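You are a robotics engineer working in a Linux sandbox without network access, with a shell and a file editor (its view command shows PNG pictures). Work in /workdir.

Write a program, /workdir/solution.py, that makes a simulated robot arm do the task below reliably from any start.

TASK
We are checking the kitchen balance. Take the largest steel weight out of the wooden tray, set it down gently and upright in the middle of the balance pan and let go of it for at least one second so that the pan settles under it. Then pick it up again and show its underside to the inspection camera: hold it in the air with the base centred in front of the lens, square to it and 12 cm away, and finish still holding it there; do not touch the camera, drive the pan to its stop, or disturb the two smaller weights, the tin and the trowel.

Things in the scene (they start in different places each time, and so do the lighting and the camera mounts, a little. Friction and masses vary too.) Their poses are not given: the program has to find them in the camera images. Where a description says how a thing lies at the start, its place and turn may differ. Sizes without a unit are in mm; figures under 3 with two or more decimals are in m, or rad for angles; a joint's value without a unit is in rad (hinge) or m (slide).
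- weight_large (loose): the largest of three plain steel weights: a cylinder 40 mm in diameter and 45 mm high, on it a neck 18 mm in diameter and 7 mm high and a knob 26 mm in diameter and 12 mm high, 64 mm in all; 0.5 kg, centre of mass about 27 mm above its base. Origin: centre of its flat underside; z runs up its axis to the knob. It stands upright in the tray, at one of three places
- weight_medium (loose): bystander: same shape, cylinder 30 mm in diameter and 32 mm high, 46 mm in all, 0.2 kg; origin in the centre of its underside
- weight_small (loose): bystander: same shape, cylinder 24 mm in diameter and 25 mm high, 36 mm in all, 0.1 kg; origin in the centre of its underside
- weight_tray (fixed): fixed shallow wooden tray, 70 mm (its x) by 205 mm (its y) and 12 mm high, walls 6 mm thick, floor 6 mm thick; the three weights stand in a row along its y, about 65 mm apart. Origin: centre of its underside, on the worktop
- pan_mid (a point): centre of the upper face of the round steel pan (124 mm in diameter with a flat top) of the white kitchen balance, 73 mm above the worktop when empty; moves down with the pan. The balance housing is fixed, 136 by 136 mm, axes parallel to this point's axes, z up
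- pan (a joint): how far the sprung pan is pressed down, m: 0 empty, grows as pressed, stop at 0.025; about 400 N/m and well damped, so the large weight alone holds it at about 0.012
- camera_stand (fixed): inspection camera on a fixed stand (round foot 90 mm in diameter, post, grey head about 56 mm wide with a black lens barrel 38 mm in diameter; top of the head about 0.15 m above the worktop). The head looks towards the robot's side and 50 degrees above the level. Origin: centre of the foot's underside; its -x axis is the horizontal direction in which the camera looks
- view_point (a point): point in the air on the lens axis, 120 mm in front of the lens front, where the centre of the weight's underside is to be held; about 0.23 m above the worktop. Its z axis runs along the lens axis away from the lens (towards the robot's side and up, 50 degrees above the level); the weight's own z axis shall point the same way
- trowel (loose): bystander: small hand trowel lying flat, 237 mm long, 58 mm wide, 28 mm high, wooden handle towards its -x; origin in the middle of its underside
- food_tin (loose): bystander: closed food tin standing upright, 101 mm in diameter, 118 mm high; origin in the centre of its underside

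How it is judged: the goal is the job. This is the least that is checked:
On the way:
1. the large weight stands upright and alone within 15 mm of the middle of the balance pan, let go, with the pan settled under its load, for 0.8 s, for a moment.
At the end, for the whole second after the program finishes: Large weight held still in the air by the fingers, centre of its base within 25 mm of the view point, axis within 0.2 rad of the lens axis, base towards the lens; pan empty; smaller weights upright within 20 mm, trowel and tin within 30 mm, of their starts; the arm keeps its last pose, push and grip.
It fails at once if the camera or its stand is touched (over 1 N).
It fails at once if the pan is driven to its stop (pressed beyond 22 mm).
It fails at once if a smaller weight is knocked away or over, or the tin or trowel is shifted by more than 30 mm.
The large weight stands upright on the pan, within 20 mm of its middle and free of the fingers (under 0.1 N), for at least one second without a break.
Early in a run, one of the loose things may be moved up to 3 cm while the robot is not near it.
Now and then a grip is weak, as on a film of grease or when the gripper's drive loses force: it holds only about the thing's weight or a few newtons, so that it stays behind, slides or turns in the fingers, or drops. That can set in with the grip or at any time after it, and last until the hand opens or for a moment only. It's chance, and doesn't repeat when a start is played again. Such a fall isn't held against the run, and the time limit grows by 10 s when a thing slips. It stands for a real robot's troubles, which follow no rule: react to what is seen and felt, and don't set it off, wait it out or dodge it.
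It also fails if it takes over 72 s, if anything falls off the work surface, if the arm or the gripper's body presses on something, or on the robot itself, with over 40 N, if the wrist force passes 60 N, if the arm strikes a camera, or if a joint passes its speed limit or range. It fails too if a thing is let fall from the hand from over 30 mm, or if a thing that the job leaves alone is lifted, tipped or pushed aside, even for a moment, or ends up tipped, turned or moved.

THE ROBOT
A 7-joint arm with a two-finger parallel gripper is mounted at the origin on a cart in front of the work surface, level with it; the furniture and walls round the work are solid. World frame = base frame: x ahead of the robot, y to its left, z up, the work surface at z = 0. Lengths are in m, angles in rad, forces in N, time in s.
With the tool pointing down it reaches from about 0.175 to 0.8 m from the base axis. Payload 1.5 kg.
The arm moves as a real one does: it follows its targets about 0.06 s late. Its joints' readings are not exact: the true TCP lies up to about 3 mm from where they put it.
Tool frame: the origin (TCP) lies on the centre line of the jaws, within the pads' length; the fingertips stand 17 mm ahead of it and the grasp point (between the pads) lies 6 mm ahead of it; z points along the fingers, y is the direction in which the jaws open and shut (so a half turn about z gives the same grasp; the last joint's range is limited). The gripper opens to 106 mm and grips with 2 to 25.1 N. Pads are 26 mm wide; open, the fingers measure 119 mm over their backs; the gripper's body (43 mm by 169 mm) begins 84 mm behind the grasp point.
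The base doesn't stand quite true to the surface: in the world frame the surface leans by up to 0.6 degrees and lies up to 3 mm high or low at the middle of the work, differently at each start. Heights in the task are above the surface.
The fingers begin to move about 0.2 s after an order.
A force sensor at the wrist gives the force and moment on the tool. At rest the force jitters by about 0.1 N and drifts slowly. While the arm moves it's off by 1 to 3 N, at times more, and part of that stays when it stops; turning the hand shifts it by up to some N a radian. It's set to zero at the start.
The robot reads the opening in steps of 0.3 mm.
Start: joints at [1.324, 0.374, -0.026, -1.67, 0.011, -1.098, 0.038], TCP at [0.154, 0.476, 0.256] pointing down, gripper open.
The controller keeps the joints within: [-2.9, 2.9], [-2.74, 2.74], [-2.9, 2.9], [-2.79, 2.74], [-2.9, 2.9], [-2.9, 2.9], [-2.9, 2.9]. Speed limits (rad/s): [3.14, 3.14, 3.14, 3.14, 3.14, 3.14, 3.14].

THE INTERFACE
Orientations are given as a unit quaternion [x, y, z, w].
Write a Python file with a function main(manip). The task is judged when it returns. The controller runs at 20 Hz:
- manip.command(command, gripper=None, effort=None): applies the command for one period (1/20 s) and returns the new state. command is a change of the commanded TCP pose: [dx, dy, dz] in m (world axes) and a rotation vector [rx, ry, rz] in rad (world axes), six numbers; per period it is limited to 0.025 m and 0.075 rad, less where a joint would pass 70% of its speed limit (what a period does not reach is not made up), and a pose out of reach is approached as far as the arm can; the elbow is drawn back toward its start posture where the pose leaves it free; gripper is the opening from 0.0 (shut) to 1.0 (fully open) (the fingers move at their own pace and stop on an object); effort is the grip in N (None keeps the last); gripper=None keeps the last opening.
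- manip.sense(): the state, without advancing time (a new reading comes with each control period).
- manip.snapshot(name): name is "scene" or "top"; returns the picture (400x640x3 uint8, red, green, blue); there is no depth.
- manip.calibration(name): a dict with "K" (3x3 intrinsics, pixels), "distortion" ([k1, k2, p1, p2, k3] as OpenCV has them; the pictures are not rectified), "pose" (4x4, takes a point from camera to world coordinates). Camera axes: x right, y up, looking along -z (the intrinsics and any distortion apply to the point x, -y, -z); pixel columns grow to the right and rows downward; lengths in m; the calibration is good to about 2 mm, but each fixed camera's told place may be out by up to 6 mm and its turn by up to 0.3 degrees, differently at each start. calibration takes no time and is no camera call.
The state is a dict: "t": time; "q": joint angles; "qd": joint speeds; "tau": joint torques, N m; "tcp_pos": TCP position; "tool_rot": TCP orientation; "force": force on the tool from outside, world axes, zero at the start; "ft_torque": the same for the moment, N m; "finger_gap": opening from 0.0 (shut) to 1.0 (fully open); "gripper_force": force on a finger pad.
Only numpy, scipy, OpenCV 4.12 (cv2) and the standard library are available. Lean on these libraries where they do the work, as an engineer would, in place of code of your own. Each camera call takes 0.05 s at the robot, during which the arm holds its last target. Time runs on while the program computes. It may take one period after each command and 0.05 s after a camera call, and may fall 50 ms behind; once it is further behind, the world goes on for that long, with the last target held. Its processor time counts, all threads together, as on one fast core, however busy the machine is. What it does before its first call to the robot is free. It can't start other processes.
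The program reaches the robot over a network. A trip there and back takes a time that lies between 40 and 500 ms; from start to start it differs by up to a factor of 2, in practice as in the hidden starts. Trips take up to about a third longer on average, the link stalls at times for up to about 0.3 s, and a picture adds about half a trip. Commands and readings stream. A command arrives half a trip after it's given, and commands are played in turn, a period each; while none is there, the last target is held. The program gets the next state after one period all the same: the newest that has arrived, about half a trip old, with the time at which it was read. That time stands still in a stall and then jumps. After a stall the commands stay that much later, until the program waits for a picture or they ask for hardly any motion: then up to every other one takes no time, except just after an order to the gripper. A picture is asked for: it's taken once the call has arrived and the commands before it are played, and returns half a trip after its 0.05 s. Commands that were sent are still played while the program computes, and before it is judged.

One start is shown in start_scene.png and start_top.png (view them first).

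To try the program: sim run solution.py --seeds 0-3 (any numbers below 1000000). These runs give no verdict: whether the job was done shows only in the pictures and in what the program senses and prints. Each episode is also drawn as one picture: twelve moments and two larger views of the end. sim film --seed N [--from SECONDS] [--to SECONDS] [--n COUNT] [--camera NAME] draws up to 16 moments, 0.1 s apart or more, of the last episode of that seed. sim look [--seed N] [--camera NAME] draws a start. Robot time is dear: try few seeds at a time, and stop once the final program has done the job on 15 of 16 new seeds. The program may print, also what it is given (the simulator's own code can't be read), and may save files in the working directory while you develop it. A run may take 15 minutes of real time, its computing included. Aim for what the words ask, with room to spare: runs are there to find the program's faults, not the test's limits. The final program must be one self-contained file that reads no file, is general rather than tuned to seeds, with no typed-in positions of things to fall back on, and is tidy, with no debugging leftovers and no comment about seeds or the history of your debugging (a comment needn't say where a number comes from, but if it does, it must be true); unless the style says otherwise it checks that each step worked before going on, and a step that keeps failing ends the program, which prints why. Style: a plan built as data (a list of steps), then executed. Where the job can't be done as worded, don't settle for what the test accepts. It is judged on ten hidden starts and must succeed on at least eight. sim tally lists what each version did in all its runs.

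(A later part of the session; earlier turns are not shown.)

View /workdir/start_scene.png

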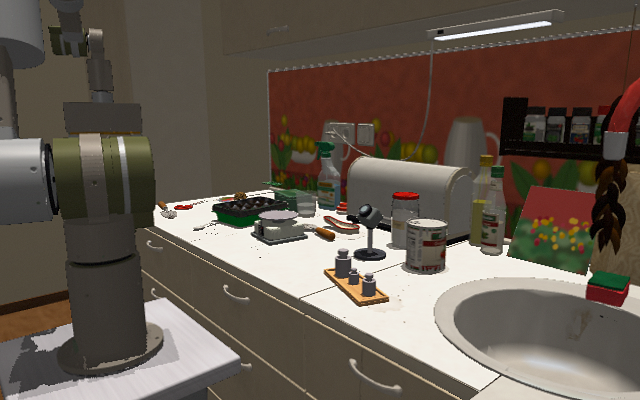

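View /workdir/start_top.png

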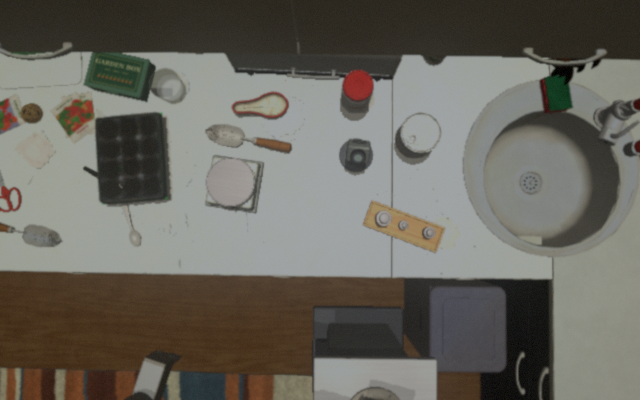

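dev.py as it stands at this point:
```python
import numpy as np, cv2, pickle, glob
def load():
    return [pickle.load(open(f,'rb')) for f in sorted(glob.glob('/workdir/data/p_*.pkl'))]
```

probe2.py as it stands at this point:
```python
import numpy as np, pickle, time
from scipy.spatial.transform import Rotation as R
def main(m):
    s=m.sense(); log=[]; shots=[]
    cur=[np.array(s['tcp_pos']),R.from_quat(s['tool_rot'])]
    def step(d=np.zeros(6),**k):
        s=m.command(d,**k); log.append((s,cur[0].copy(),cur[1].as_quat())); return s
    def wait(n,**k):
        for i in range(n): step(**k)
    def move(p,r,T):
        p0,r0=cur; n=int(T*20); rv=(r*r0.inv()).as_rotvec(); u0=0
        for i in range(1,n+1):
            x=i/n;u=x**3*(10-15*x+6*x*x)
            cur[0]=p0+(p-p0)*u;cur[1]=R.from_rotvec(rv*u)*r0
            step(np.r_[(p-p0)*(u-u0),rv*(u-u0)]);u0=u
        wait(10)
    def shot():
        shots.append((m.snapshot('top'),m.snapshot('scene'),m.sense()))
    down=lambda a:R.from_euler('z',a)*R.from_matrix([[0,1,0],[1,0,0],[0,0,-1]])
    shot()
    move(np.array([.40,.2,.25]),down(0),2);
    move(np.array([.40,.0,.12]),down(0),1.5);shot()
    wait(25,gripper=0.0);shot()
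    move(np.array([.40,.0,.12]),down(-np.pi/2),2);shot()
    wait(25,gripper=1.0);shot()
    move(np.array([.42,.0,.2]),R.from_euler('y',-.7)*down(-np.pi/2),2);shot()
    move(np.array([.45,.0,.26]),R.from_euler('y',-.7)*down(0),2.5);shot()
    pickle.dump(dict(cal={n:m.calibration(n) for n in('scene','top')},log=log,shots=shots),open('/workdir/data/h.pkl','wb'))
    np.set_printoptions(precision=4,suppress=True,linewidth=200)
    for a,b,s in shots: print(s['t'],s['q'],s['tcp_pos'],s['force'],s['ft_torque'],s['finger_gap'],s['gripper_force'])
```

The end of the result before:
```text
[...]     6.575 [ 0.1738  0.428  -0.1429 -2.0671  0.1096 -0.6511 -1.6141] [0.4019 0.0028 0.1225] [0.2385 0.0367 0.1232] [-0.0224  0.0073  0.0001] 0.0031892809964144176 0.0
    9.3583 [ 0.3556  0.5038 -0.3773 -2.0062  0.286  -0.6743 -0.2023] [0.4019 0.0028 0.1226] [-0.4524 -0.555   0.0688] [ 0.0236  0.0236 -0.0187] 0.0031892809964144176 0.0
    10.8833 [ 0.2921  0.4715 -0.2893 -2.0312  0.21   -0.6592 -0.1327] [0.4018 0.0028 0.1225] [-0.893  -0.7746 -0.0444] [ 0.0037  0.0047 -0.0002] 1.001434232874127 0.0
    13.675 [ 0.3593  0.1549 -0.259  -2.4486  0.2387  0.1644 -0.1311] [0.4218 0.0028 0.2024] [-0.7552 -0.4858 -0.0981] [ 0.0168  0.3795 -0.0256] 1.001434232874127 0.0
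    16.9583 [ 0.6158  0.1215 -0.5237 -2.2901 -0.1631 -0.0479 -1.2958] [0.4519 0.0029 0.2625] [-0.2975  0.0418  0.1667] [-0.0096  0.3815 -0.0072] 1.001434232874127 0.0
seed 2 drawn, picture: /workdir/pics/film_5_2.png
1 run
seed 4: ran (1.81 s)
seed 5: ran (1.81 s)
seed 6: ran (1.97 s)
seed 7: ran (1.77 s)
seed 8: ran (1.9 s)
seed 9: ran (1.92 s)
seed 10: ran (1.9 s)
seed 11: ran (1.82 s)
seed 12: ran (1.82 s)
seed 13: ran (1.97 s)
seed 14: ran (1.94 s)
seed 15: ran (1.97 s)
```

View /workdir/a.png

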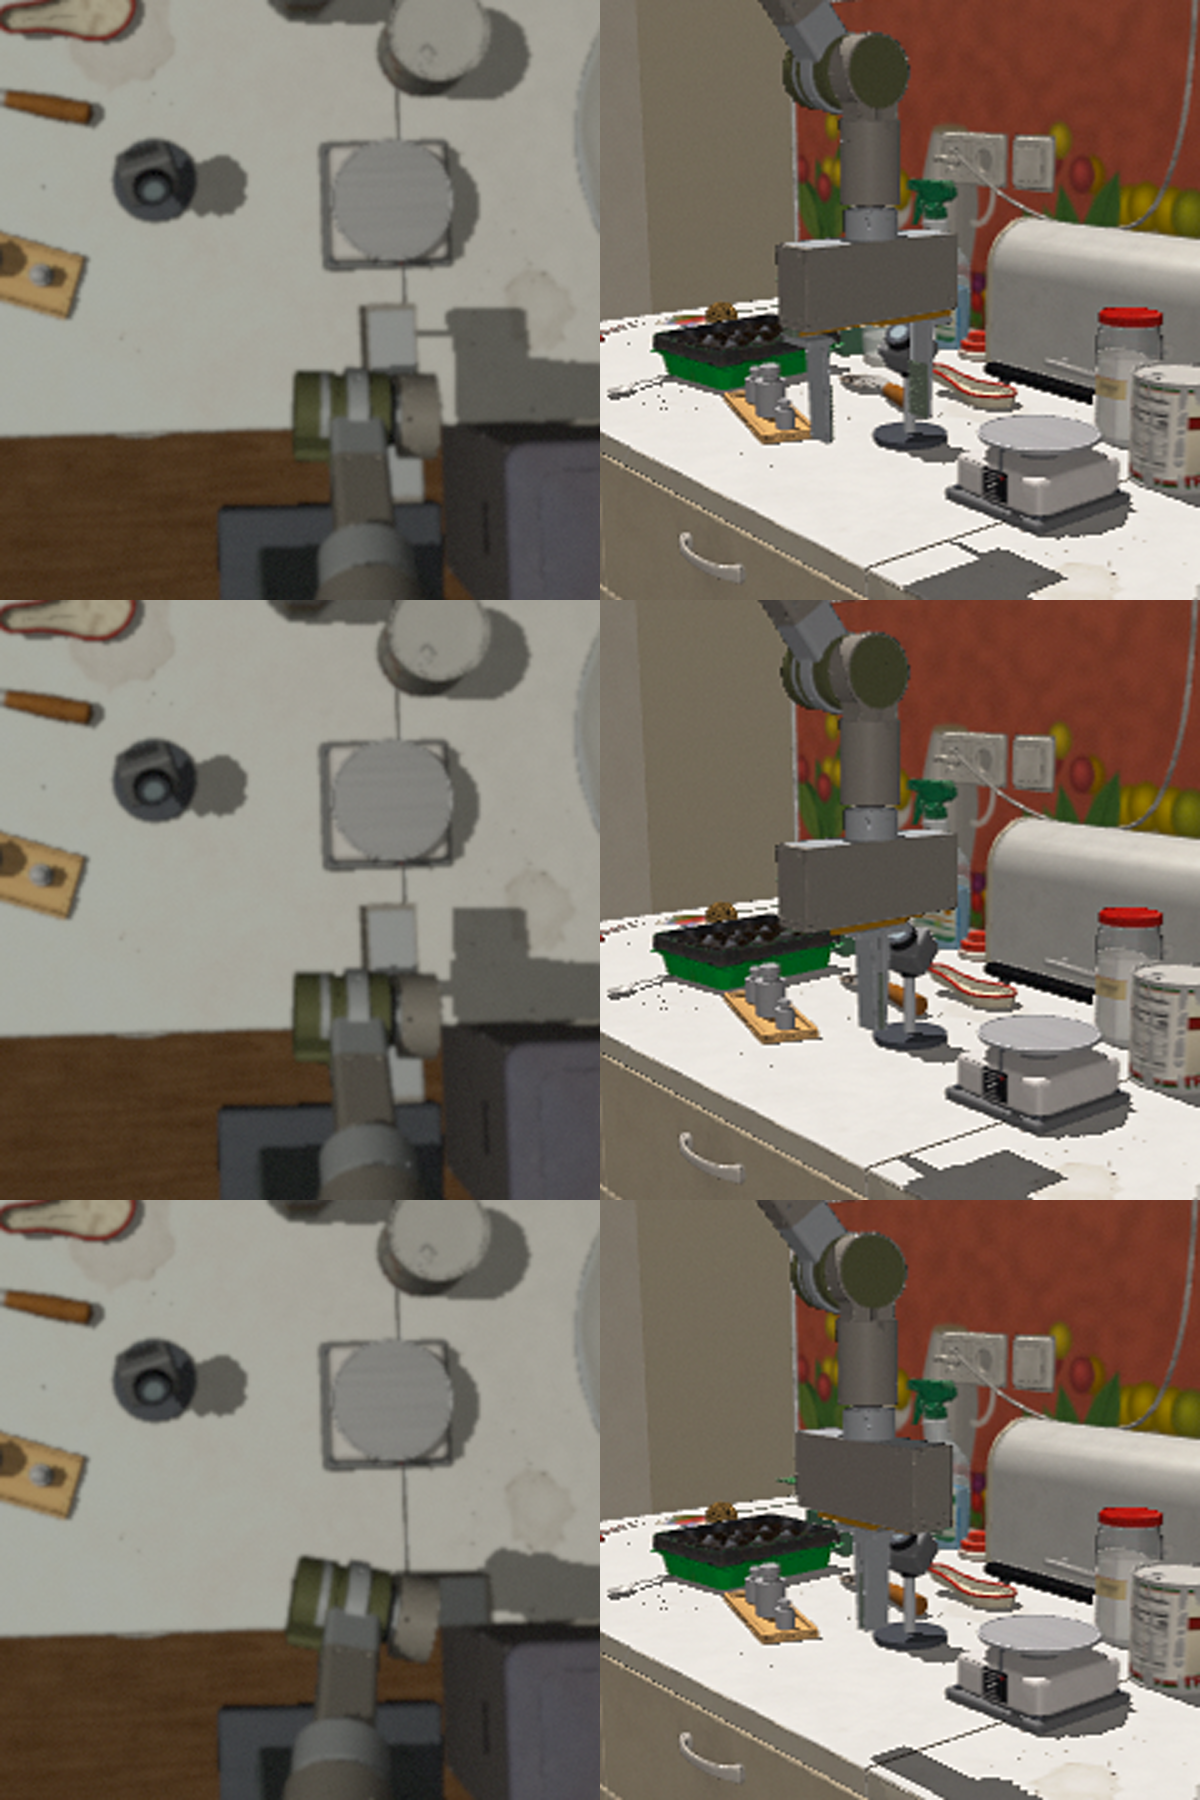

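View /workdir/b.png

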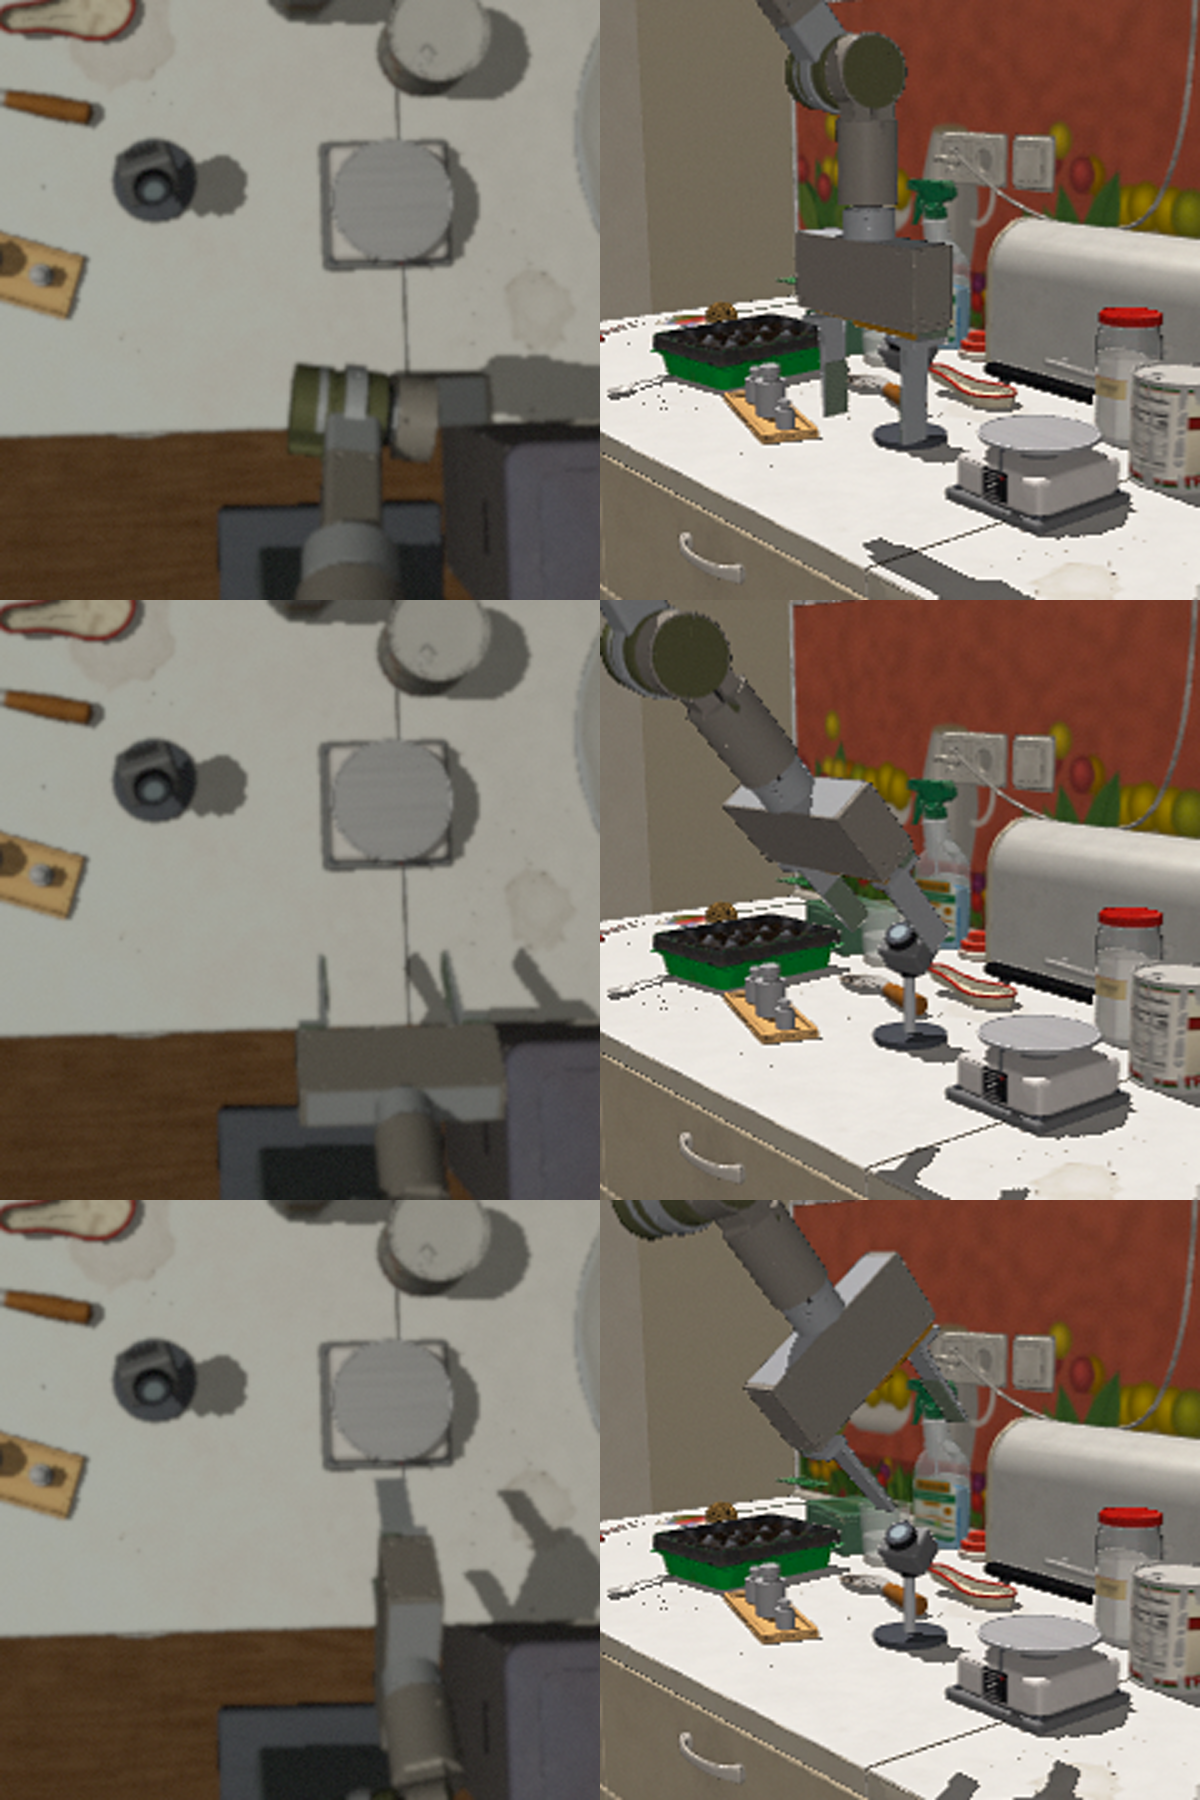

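```bash
cd /workdir; cat >> dev.py <<'E'
class Cam:
    def __init__(s,c): s.K=np.array(c['K']);s.d=np.array(c['distortion']);P=np.array(c['pose']);s.R=P[:3,:3]*[1,-1,-1];s.o=P[:3,3]
    def project(s,p):
        c=(np.asarray(p)-s.o)@s.R; xy=c[...,:2]/c[...,2:]; r2=(xy**2).sum(-1,keepdims=True)
        return xy*(1+s.d[0]*r2)*s.K[0,0]+s.K[:2,2]
def ortho(cam,img,x0,x1,y0,y1,z,res):
    X,Y=np.meshgrid(np.arange(x1,x0,-res),np.arange(y1,y0,-res),indexing='ij')
    uv=cam.project(np.stack([X,Y,0*X+z],-1)).astype(np.float32)
    return cv2.remap(img,uv[...,0],uv[...,1],cv2.INTER_CUBIC)
def grid(L,n):
    L=list(L)
    while len(L)%n: L.append(np.zeros_like(L[0]))
    return np.vstack([np.hstack(L[i:i+n]) for i in range(0,len(L),n)])
def save(n,i): cv2.imwrite(n,np.ascontiguousarray(i[...,::-1]))
E
python3 -c "
from dev import *
D=load()
save('a.png',grid([ortho(Cam(d['cal']['top']),d['img']['top'][0],.3,.9,-.3,.6,0,.002) for d in D],4))
save('b.png',grid([cv2.resize(d['img']['scene'][0][180:320,220:460],None,fx=2,fy=2,interpolation=cv2.INTER_CUBIC) for d in D],4))
"
```

View /workdir/a.png

View /workdir/b.png

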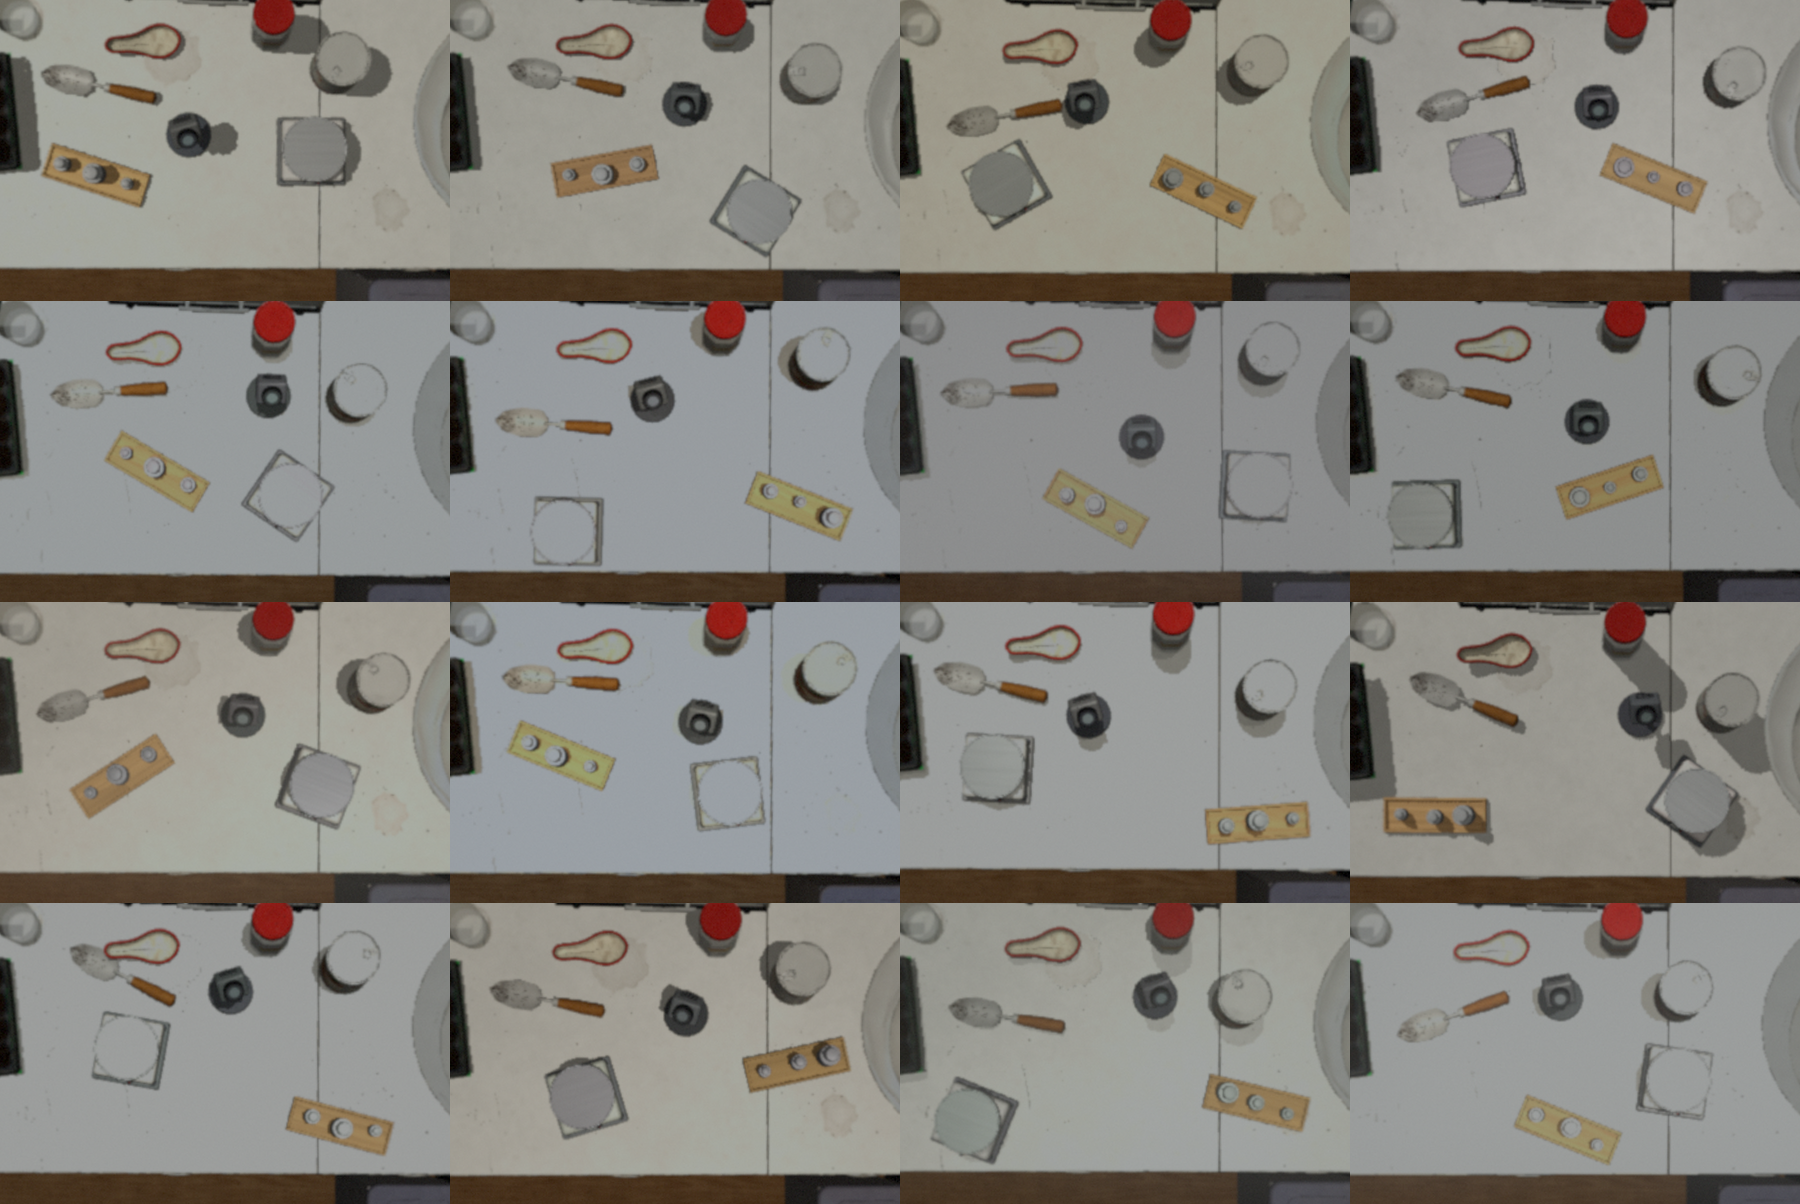

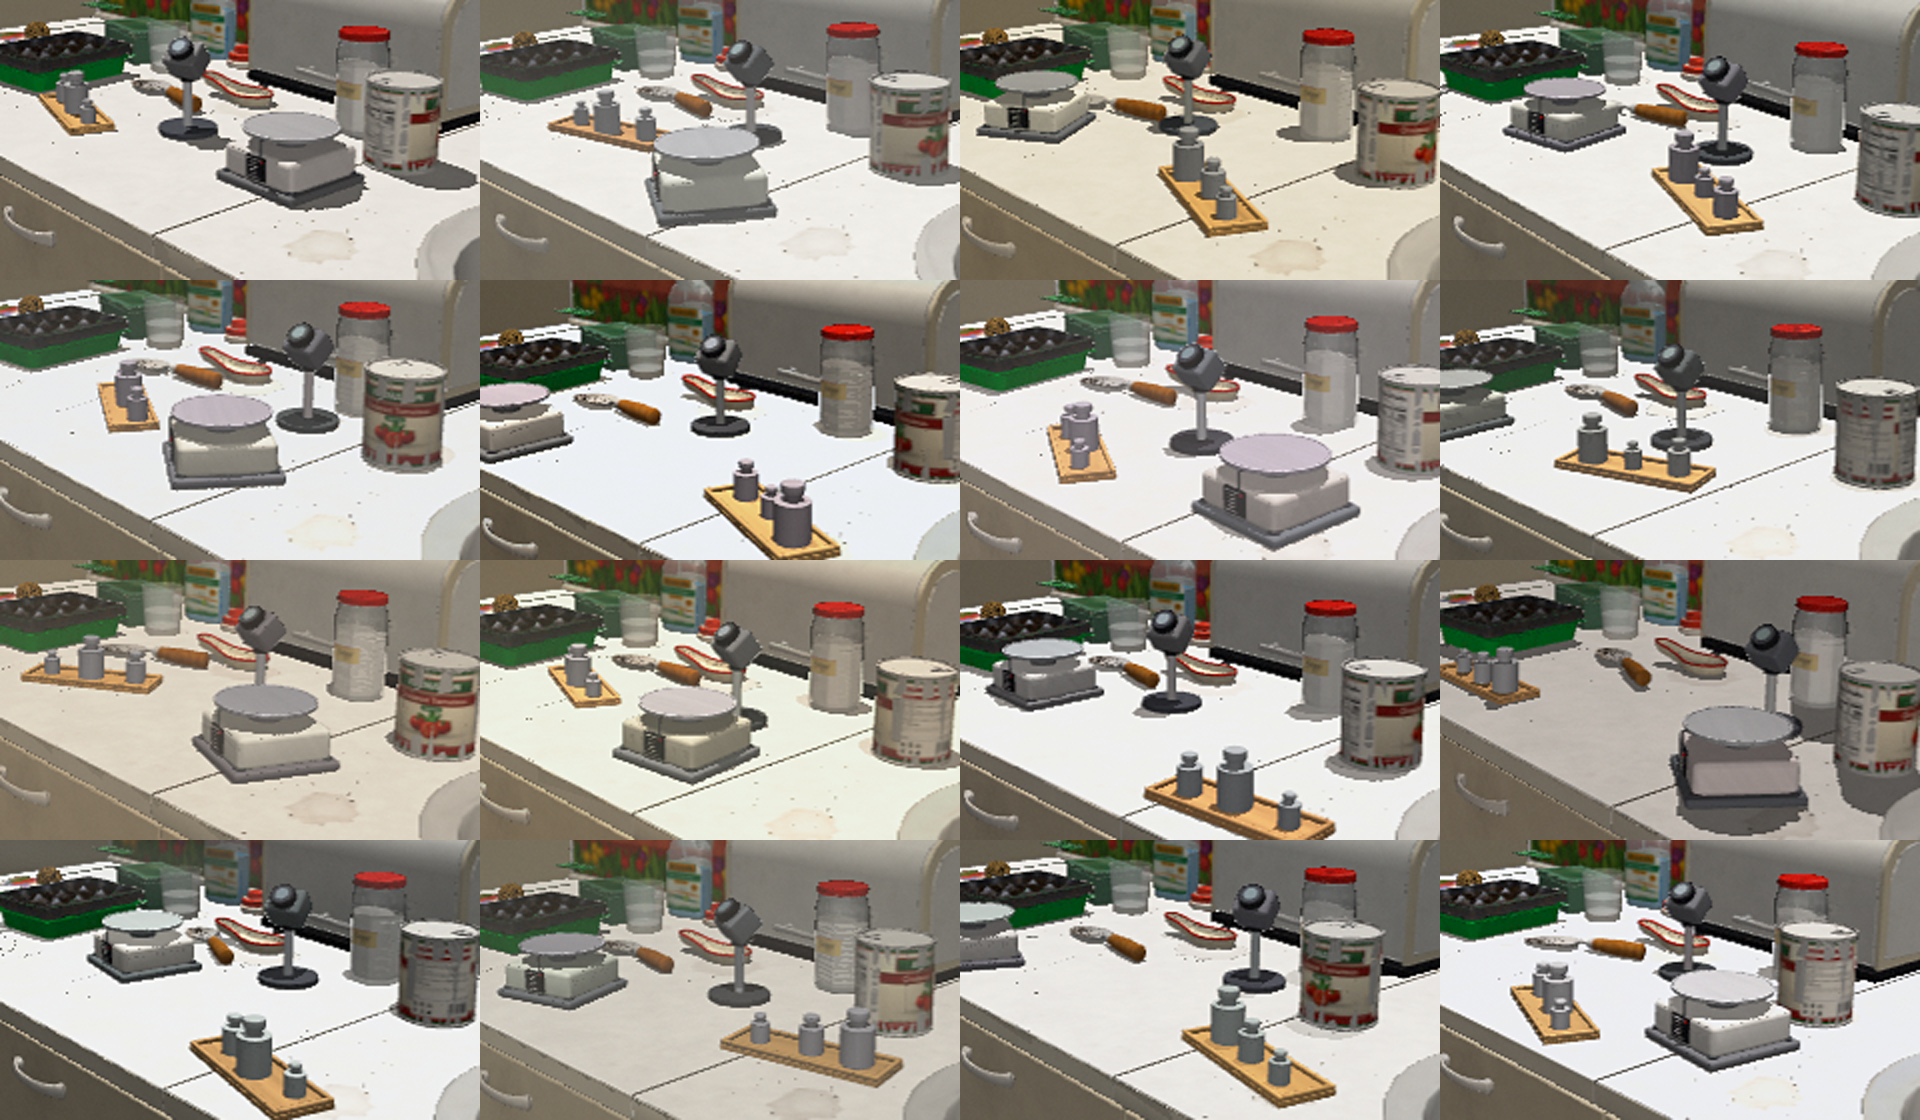

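```bash
cd /workdir; python3 -c "
from dev import *
D=load()
T=[];S=[]
for d in D:
    c=Cam(d['cal']['top']);o=ortho(c,d['img']['top'][0],.5,.8,-.1,.3,0,.002).astype(np.float32).mean(2)
    k=np.zeros((45,45),np.float32);cv2.circle(k,(22,22),21,1,-1)
    f=cv2.filter2D(o,-1,k);r,q=np.unravel_index(f.argmin(),f.shape);x,y=.8-r*.002,.3-q*.002
    print(x,y)
    t=ortho(c,d['img']['top'][0],x-.06,x+.06,y-.06,y+.06,0.13,.0004)[:300,:300];T.append(np.clip(t*1.7,0,255).astype(np.uint8))
    u,v=Cam(d['cal']['scene']).project([x,y,.11]).astype(int)
    S.append(cv2.resize(np.clip(d['img']['scene'][0][v-22:v+21,u-22:u+21]*1.5,0,255).astype(np.uint8),(300,300),interpolation=cv2.INTER_NEAREST))
save('a.png',grid(T[:6]+S[:6]+T[6:12]+S[6:12],6))
"
```

View /workdir/a.png

```text
0.63 0.21999999999999997
0.6920000000000001 0.12799999999999997
0.6960000000000001 0.22999999999999998
0.6880000000000001 0.10799999999999998
0.7120000000000001 0.06399999999999997
0.7060000000000001 0.19799999999999998
0.628 0.118
0.66 0.12599999999999997
0.676 0.118
0.662 0.09999999999999998
0.672 0.22399999999999998
0.676 0.01799999999999996
0.7260000000000001 0.13999999999999999
0.68 0.12999999999999998
0.7140000000000001 0.09
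0.7120000000000001 0.184
```

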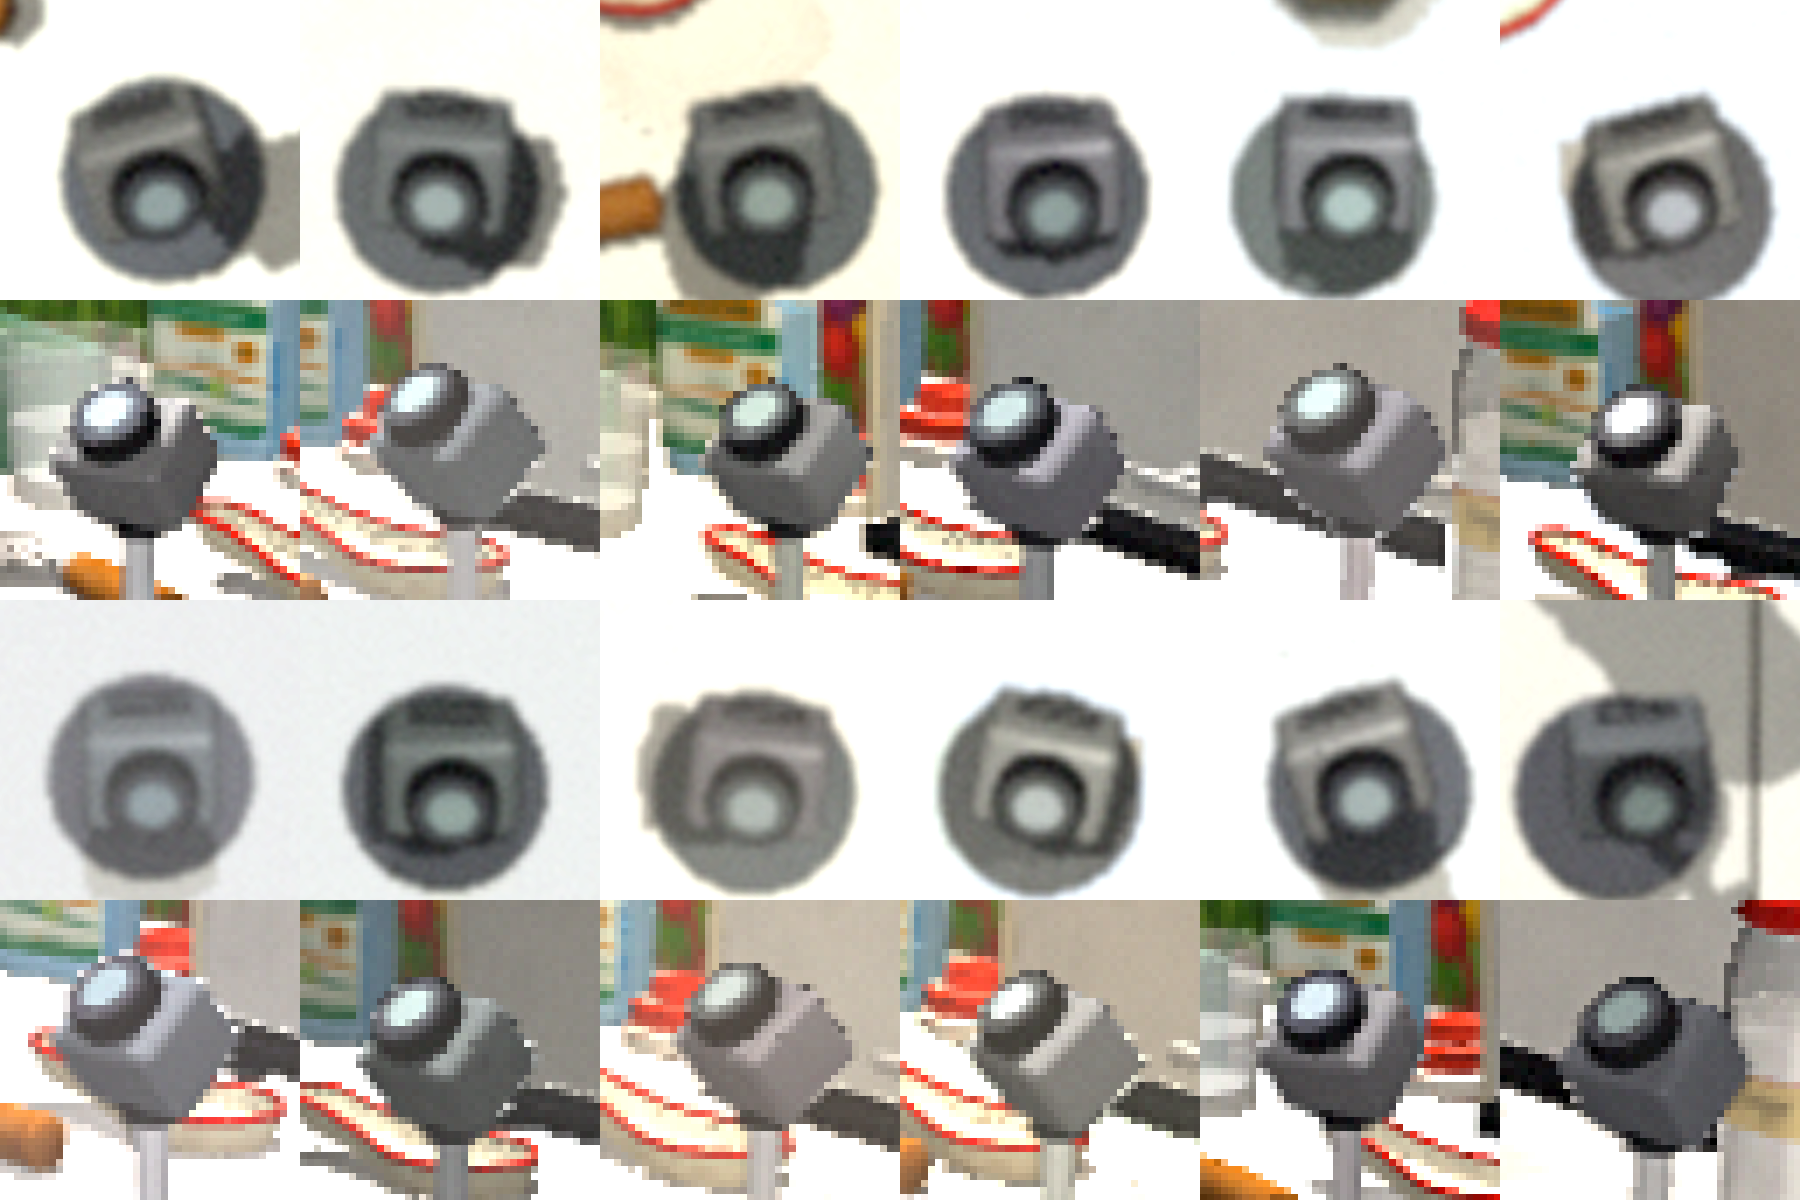

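```bash
cd /workdir; cat > vis.py <<'E'
import cv2
import numpy as np
from scipy.ndimage import maximum_filter
from scipy.optimize import minimize
from scipy.spatial.transform import Rotation as Rot

cv2.setNumThreads(1)
UP = np.array([0.0, 0.0, 1.0])
EDGE_STEP = 0.003        # spacing of the sample points along a model's edges


def unit(v):
    return v / np.linalg.norm(v, axis=-1, keepdims=True)


def frame(origin=(0, 0, 0), rot=None):
    """4x4 pose from a place and a Rotation; both may be stacks."""
    origin = np.asarray(origin, float)
    rot = np.eye(3) if rot is None else rot.as_matrix()
    pose = np.zeros(np.broadcast_shapes(origin.shape[:-1], rot.shape[:-2]) + (4, 4))
    pose[..., :3, :3], pose[..., :3, 3], pose[..., 3, 3] = rot, origin, 1
    return pose


def apply(pose, points):
    return points @ np.swapaxes(pose[..., :3, :3], -1, -2) + pose[..., None, :3, 3]


def line(a, b):
    """Sample points and tangents of a straight edge."""
    a, b = np.asarray(a, float), np.asarray(b, float)
    n = max(1, round(np.linalg.norm(b - a) / EDGE_STEP))
    return a + (np.arange(n)[:, None] + 0.5) / n * (b - a), np.tile(unit(b - a), (n, 1))


def ring(radius, z, n=None):
    """Sample points and tangents of a circle round the z axis."""
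    a = np.linspace(0, 2 * np.pi, n or max(16, round(2 * np.pi * radius / EDGE_STEP)), endpoint=False)
    c, s, zero = np.cos(a), np.sin(a), np.zeros_like(a)
    return np.c_[radius * c, radius * s, zero + z], np.c_[-s, c, zero]


class Solid:
    """A convex part of a model, bounded by the half-spaces normals . p < offsets."""

    def __init__(self, normals, offsets, pose):
        self.normals, self.offsets = np.asarray(normals, float), np.asarray(offsets, float)
        self.pose = np.eye(4) if pose is None else pose

    def local(self, points):
        return (points - self.pose[:3, 3]) @ self.pose[:3, :3]

    def hides(self, points, eye):
        """Which of the points the solid hides from the eye."""
        points = self.local(points)
        room = self.offsets - 0.0006 - points @ self.normals.T
        rate = (self.local(eye) - points) @ self.normals.T
        t = room / np.where(rate == 0, 1e-12, rate)
        return np.where(rate < 0, t, 0).max(1).clip(0) < np.where(rate >= 0, t, 1).min(1)


class Box(Solid):
    def __init__(self, low, high, pose=None):
        self.span = np.array([low, high], float)
        super().__init__(np.r_[-np.eye(3), np.eye(3)], np.r_[-self.span[0], self.span[1]], pose)

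    def edges(self, eye):
        corner = lambda i: self.span[[i & 1, i >> 1 & 1, i >> 2], [0, 1, 2]]
        return [line(corner(i), corner(i | bit)) for i in range(8) for bit in (1, 2, 4) if not i & bit]


class Cylinder(Solid):
    def __init__(self, radius, low, high, pose=None):
        self.radius, self.low, self.high = radius, low, high
        super().__init__(np.r_[ring(1, 0, 24)[0], [-UP, UP]], [radius] * 24 + [-low, high], pose)

    def edges(self, eye):
        side = self.radius * unit(np.cross(UP, self.local(eye)))
        return [ring(self.radius, self.low), ring(self.radius, self.high)] + [
            line(s + self.low * UP, s + self.high * UP) for s in (side, -side)]


def visible_edges(model, pose, eye, blockers=()):
    """Edge points and tangents (model frame) of a model at a pose, as far as the eye sees them.
    blockers are (model, pose) pairs that may stand in the way."""
    local_eye = apply(np.linalg.inv(pose), eye[None])[0]
    parts = [(apply(s.pose, p), t @ s.pose[:3, :3].T) for s in model for p, t in s.edges(local_eye)]
    points, tangents = map(np.concatenate, zip(*parts))
    seen = np.abs(np.sum(unit(local_eye - points) * tangents, 1)) < 0.94
    for other, other_pose in [(model, pose), *blockers]:
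        inverse = np.linalg.inv(other_pose)
        there, eye_there = apply(inverse @ pose, points), apply(inverse, eye[None])[0]
        for solid in other:
            seen &= ~solid.hides(there, eye_there)
    return points[seen], tangents[seen]


class Camera:
    def __init__(self, calibration):
        pose = np.asarray(calibration["pose"], float)
        self.K = np.asarray(calibration["K"], float)
        self.distortion = np.asarray(calibration["distortion"], float)
        self.rot, self.eye = pose[:3, :3] * [1, -1, -1], pose[:3, 3]
        self.shift = np.zeros(2)      # pixels; found by looking at the hand

    def project(self, points):
        """Pixels of world points of any shape; much quicker than cv2.projectPoints on large stacks."""
        p = ((points - self.eye) @ self.rot).astype(np.float32)
        x, y = p[..., 0] / p[..., 2], p[..., 1] / p[..., 2]
        k1, k2, p1, p2, k3 = self.distortion.tolist()
        r2 = x * x + y * y
        radial = 1 + r2 * (k1 + r2 * (k2 + r2 * k3))
        x, y = x * radial + 2 * p1 * x * y + p2 * (r2 + 2 * x * x), y * radial + 2 * p2 * x * y + p1 * (r2 + 2 * y * y)
        (fx, _, cx), (_, fy, cy), _ = self.K.tolist()
        return x * fx + float(cx + self.shift[0]), y * fy + float(cy + self.shift[1])


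def sample(image, u, v):
    return cv2.remap(image, u, v, cv2.INTER_LINEAR)


def structure(image):
    """Colour structure tensor (xx, xy, yy) of a picture."""
    smooth = cv2.GaussianBlur(image, (0, 0), 0.6)
    gx, gy = (cv2.Scharr(smooth, cv2.CV_32F, *d, scale=1 / 32) for d in ((1, 0), (0, 1)))
    mean = np.full((1, 3), 1 / 3)
    return cv2.merge([cv2.transform(a * b, mean) for a, b in ((gx, gx), (gx, gy), (gy, gy))])


class View:
    """A picture and the camera that took it."""

    def __init__(self, camera, image):
        self.camera, self.image = camera, image.astype(np.float32)
        self.tensor = structure(self.image)

    def support(self, edges, poses, shift=np.zeros((1, 2))):
        """How well the picture's edges bear out each of the model's edge points (about -1..1), per pose."""
        points, tangents = edges
        u, v = self.camera.project(apply(poses, points))
        u2, v2 = self.camera.project(apply(poses, points + 0.002 * tangents))
        du, dv = u2 - u, v2 - v
        shift = shift.astype(np.float32)
        j = sample(self.tensor, u + shift[:, :1], v + shift[:, 1:])
        along = (j[..., 0] * du * du + 2 * j[..., 1] * du * dv + j[..., 2] * dv * dv) / (du * du + dv * dv + 1e-9)
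        across = j[..., 0] + j[..., 2] - along
        strength = np.sqrt(np.maximum(across, 0)) - np.sqrt(np.maximum(along, 0))
        return strength / (np.abs(strength) + 10)


def grid(*axes):
    return np.stack(np.meshgrid(*axes, indexing="ij"), -1).reshape(-1, len(axes))


def around(centre, reach, step):
    n = int(round(reach / step))
    return centre + step * np.arange(-n, n + 1)


def climb(score, start, steps):
    """Local maximum of score (which takes a stack of parameter vectors) near start."""
    steps = np.asarray(steps, float)
    result = minimize(lambda x: -score((start + x * steps)[None])[0], np.zeros(len(steps)), method="Nelder-Mead",
                      options=dict(initial_simplex=np.r_[np.zeros((1, len(steps))), np.eye(len(steps))],
                                   xatol=0.03, fatol=1e-3, maxfev=60 * len(steps)))
    return start + result.x * steps, -result.fun


def scorer(views, model, pose_of, guess, blockers=(), thin=1):
    """Function giving a model's mean edge support in the views for a stack of parameter vectors."""
    pose = pose_of(np.asarray(guess, float)[None])[0]
    edges = [[a[::thin] for a in visible_edges(model, pose, v.camera.eye, blockers)] for v in views]
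    count = max(1, sum(len(e[0]) for e in edges))

    def score(params):
        poses = pose_of(params)
        return sum(v.support(e, poses).sum(1) for v, e in zip(views, edges) if len(e[0])) / count
    return score


def standing(params):
    """Poses from rows of x, y, z and, if given, yaw."""
    return frame(params[:, :3], Rot.from_rotvec(params[:, 3:4] * UP) if params.shape[1] > 3 else None)
E
cat >> dev.py <<'E'
def draw(view,items,scale=6,half=40,gain=1.3):
    import vis
    m,p=items[0]
    pts=vis.apply(p,vis.visible_edges(m,p,view.camera.eye)[0]);u,v=view.camera.project(pts)
    cu,cv_=int((u.min()+u.max())/2),int((v.min()+v.max())/2)
    im=cv2.copyMakeBorder(np.clip(view.image*gain,0,255).astype(np.uint8),200,200,200,200,0)[cv_-half+200:cv_+half+200,cu-half+200:cu+half+200]
    im=cv2.resize(im,None,fx=scale,fy=scale,interpolation=cv2.INTER_CUBIC)
    for m,p in items:
        u,v=view.camera.project(vis.apply(p,vis.visible_edges(m,p,view.camera.eye,[i for i in items if i[1] is not p])[0]))
        for a,b in zip(u,v): cv2.circle(im,(int(((a-cu+half+.5)*scale-.5)*16),int(((b-cv_+half+.5)*scale-.5)*16)),16,(255,0,255),-1,cv2.LINE_AA,4)
    return im
E
cat > t_hand.py <<'E'
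from dev import *
from vis import *
d=pickle.load(open('data/h.pkl','rb'))
cams=[Camera(d['cal'][n]) for n in('top','scene')]
def hand(gap,p):
    g=gap/2
    return [Box((-p[0],-p[1],p[2]),(p[0],p[1],p[3])),Box((-p[4],g,p[3]),(p[4],g+.0065,p[5])),Box((-p[4],-g-.0065,p[3]),(p[4],-g,p[5])),Cylinder(.03,-.4,p[2])]
S=[([View(c,i) for c,i in zip(cams,(a,b))],frame(s['tcp_pos'],Rot.from_quat(s['tool_rot'])),s['finger_gap']*.106) for a,b,s in d['shots'][1:]]
p=np.array([.0215,.0845,-.15,-.078,.013,.017])
def shifts(p):
  for V,T,g in S:
    o=[]
    for v in V:
        h=hand(g,p);e=visible_edges(h[:3],T,v.camera.eye,[(h[3:],T)])
        sc=lambda s:v.support(e,T[None],s).mean(1)
        G=grid(around(0,7,.5),around(0,7,.5));s,q=climb(sc,G[sc(G).argmax()],[.3,.3]);o+=[*s,q]
    print(np.round(o,2))
shifts(p)
def tot(x):
    x=x[0];t=0
    for V,T,g in S:
        h=hand(g,x[4:])
        for i,v in enumerate(V):
            if i==0 and T[2,2]<-.9: continue
            t+=v.support(visible_edges(h[:3],T,v.camera.eye,[(h[3:],T)]),T[None],x[None,2*i:2*i+2]).mean()
    return [t]
import sys
x=np.r_[eval(sys.argv[1]),p]
for k in range(2): x,q=climb(tot,x,[.5]*4+[.002]*6);print(x.round(4),q)
shifts(x[4:])
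cams[0].shift=x[:2];cams[1].shift=x[2:4]
save('a.png',globals()['__builtins__'].__import__('dev').grid([draw(v,[(hand(g,x[4:])[:3],T)],4,60) for V,T,g in S[::1][2:] for v in V],4))
E
python3 t_hand.py "[0,0,0,0]"
```

View /workdir/a.png

```text
[-0.93 -2.04  0.32 -2.23 -2.34  0.38]
[-0.83 -2.14  0.34 -1.76 -2.58  0.35]
[-1.94 -4.    0.3  -2.5  -4.1   0.31]
[-1.36 -4.41  0.37 -2.19 -2.74  0.34]
[-0.91 -0.06  0.42 -3.3  -2.62  0.38]
[-0.85 -1.47  0.47 -4.06 -2.93  0.39]
[-0.5079  0.8537 -2.545  -1.8585  0.0213  0.083  -0.152  -0.0706  0.0129
  0.0191] 2.9089338779449463
[-0.7623  0.1649 -2.6432 -1.8849  0.0205  0.084  -0.152  -0.0707  0.0127
  0.0188] 2.9459054470062256
[-0.93 -2.14  0.31 -2.18 -1.62  0.37]
[-0.69 -2.26  0.34 -1.82 -1.94  0.37]
[-1.55 -4.38  0.29 -2.64 -2.45  0.33]
[-1.5  -4.99  0.36 -2.3  -2.45  0.34]
[-0.94  0.1   0.4  -3.08 -1.96  0.34]
[-0.9  -0.78  0.49 -3.07 -2.14  0.38]
```

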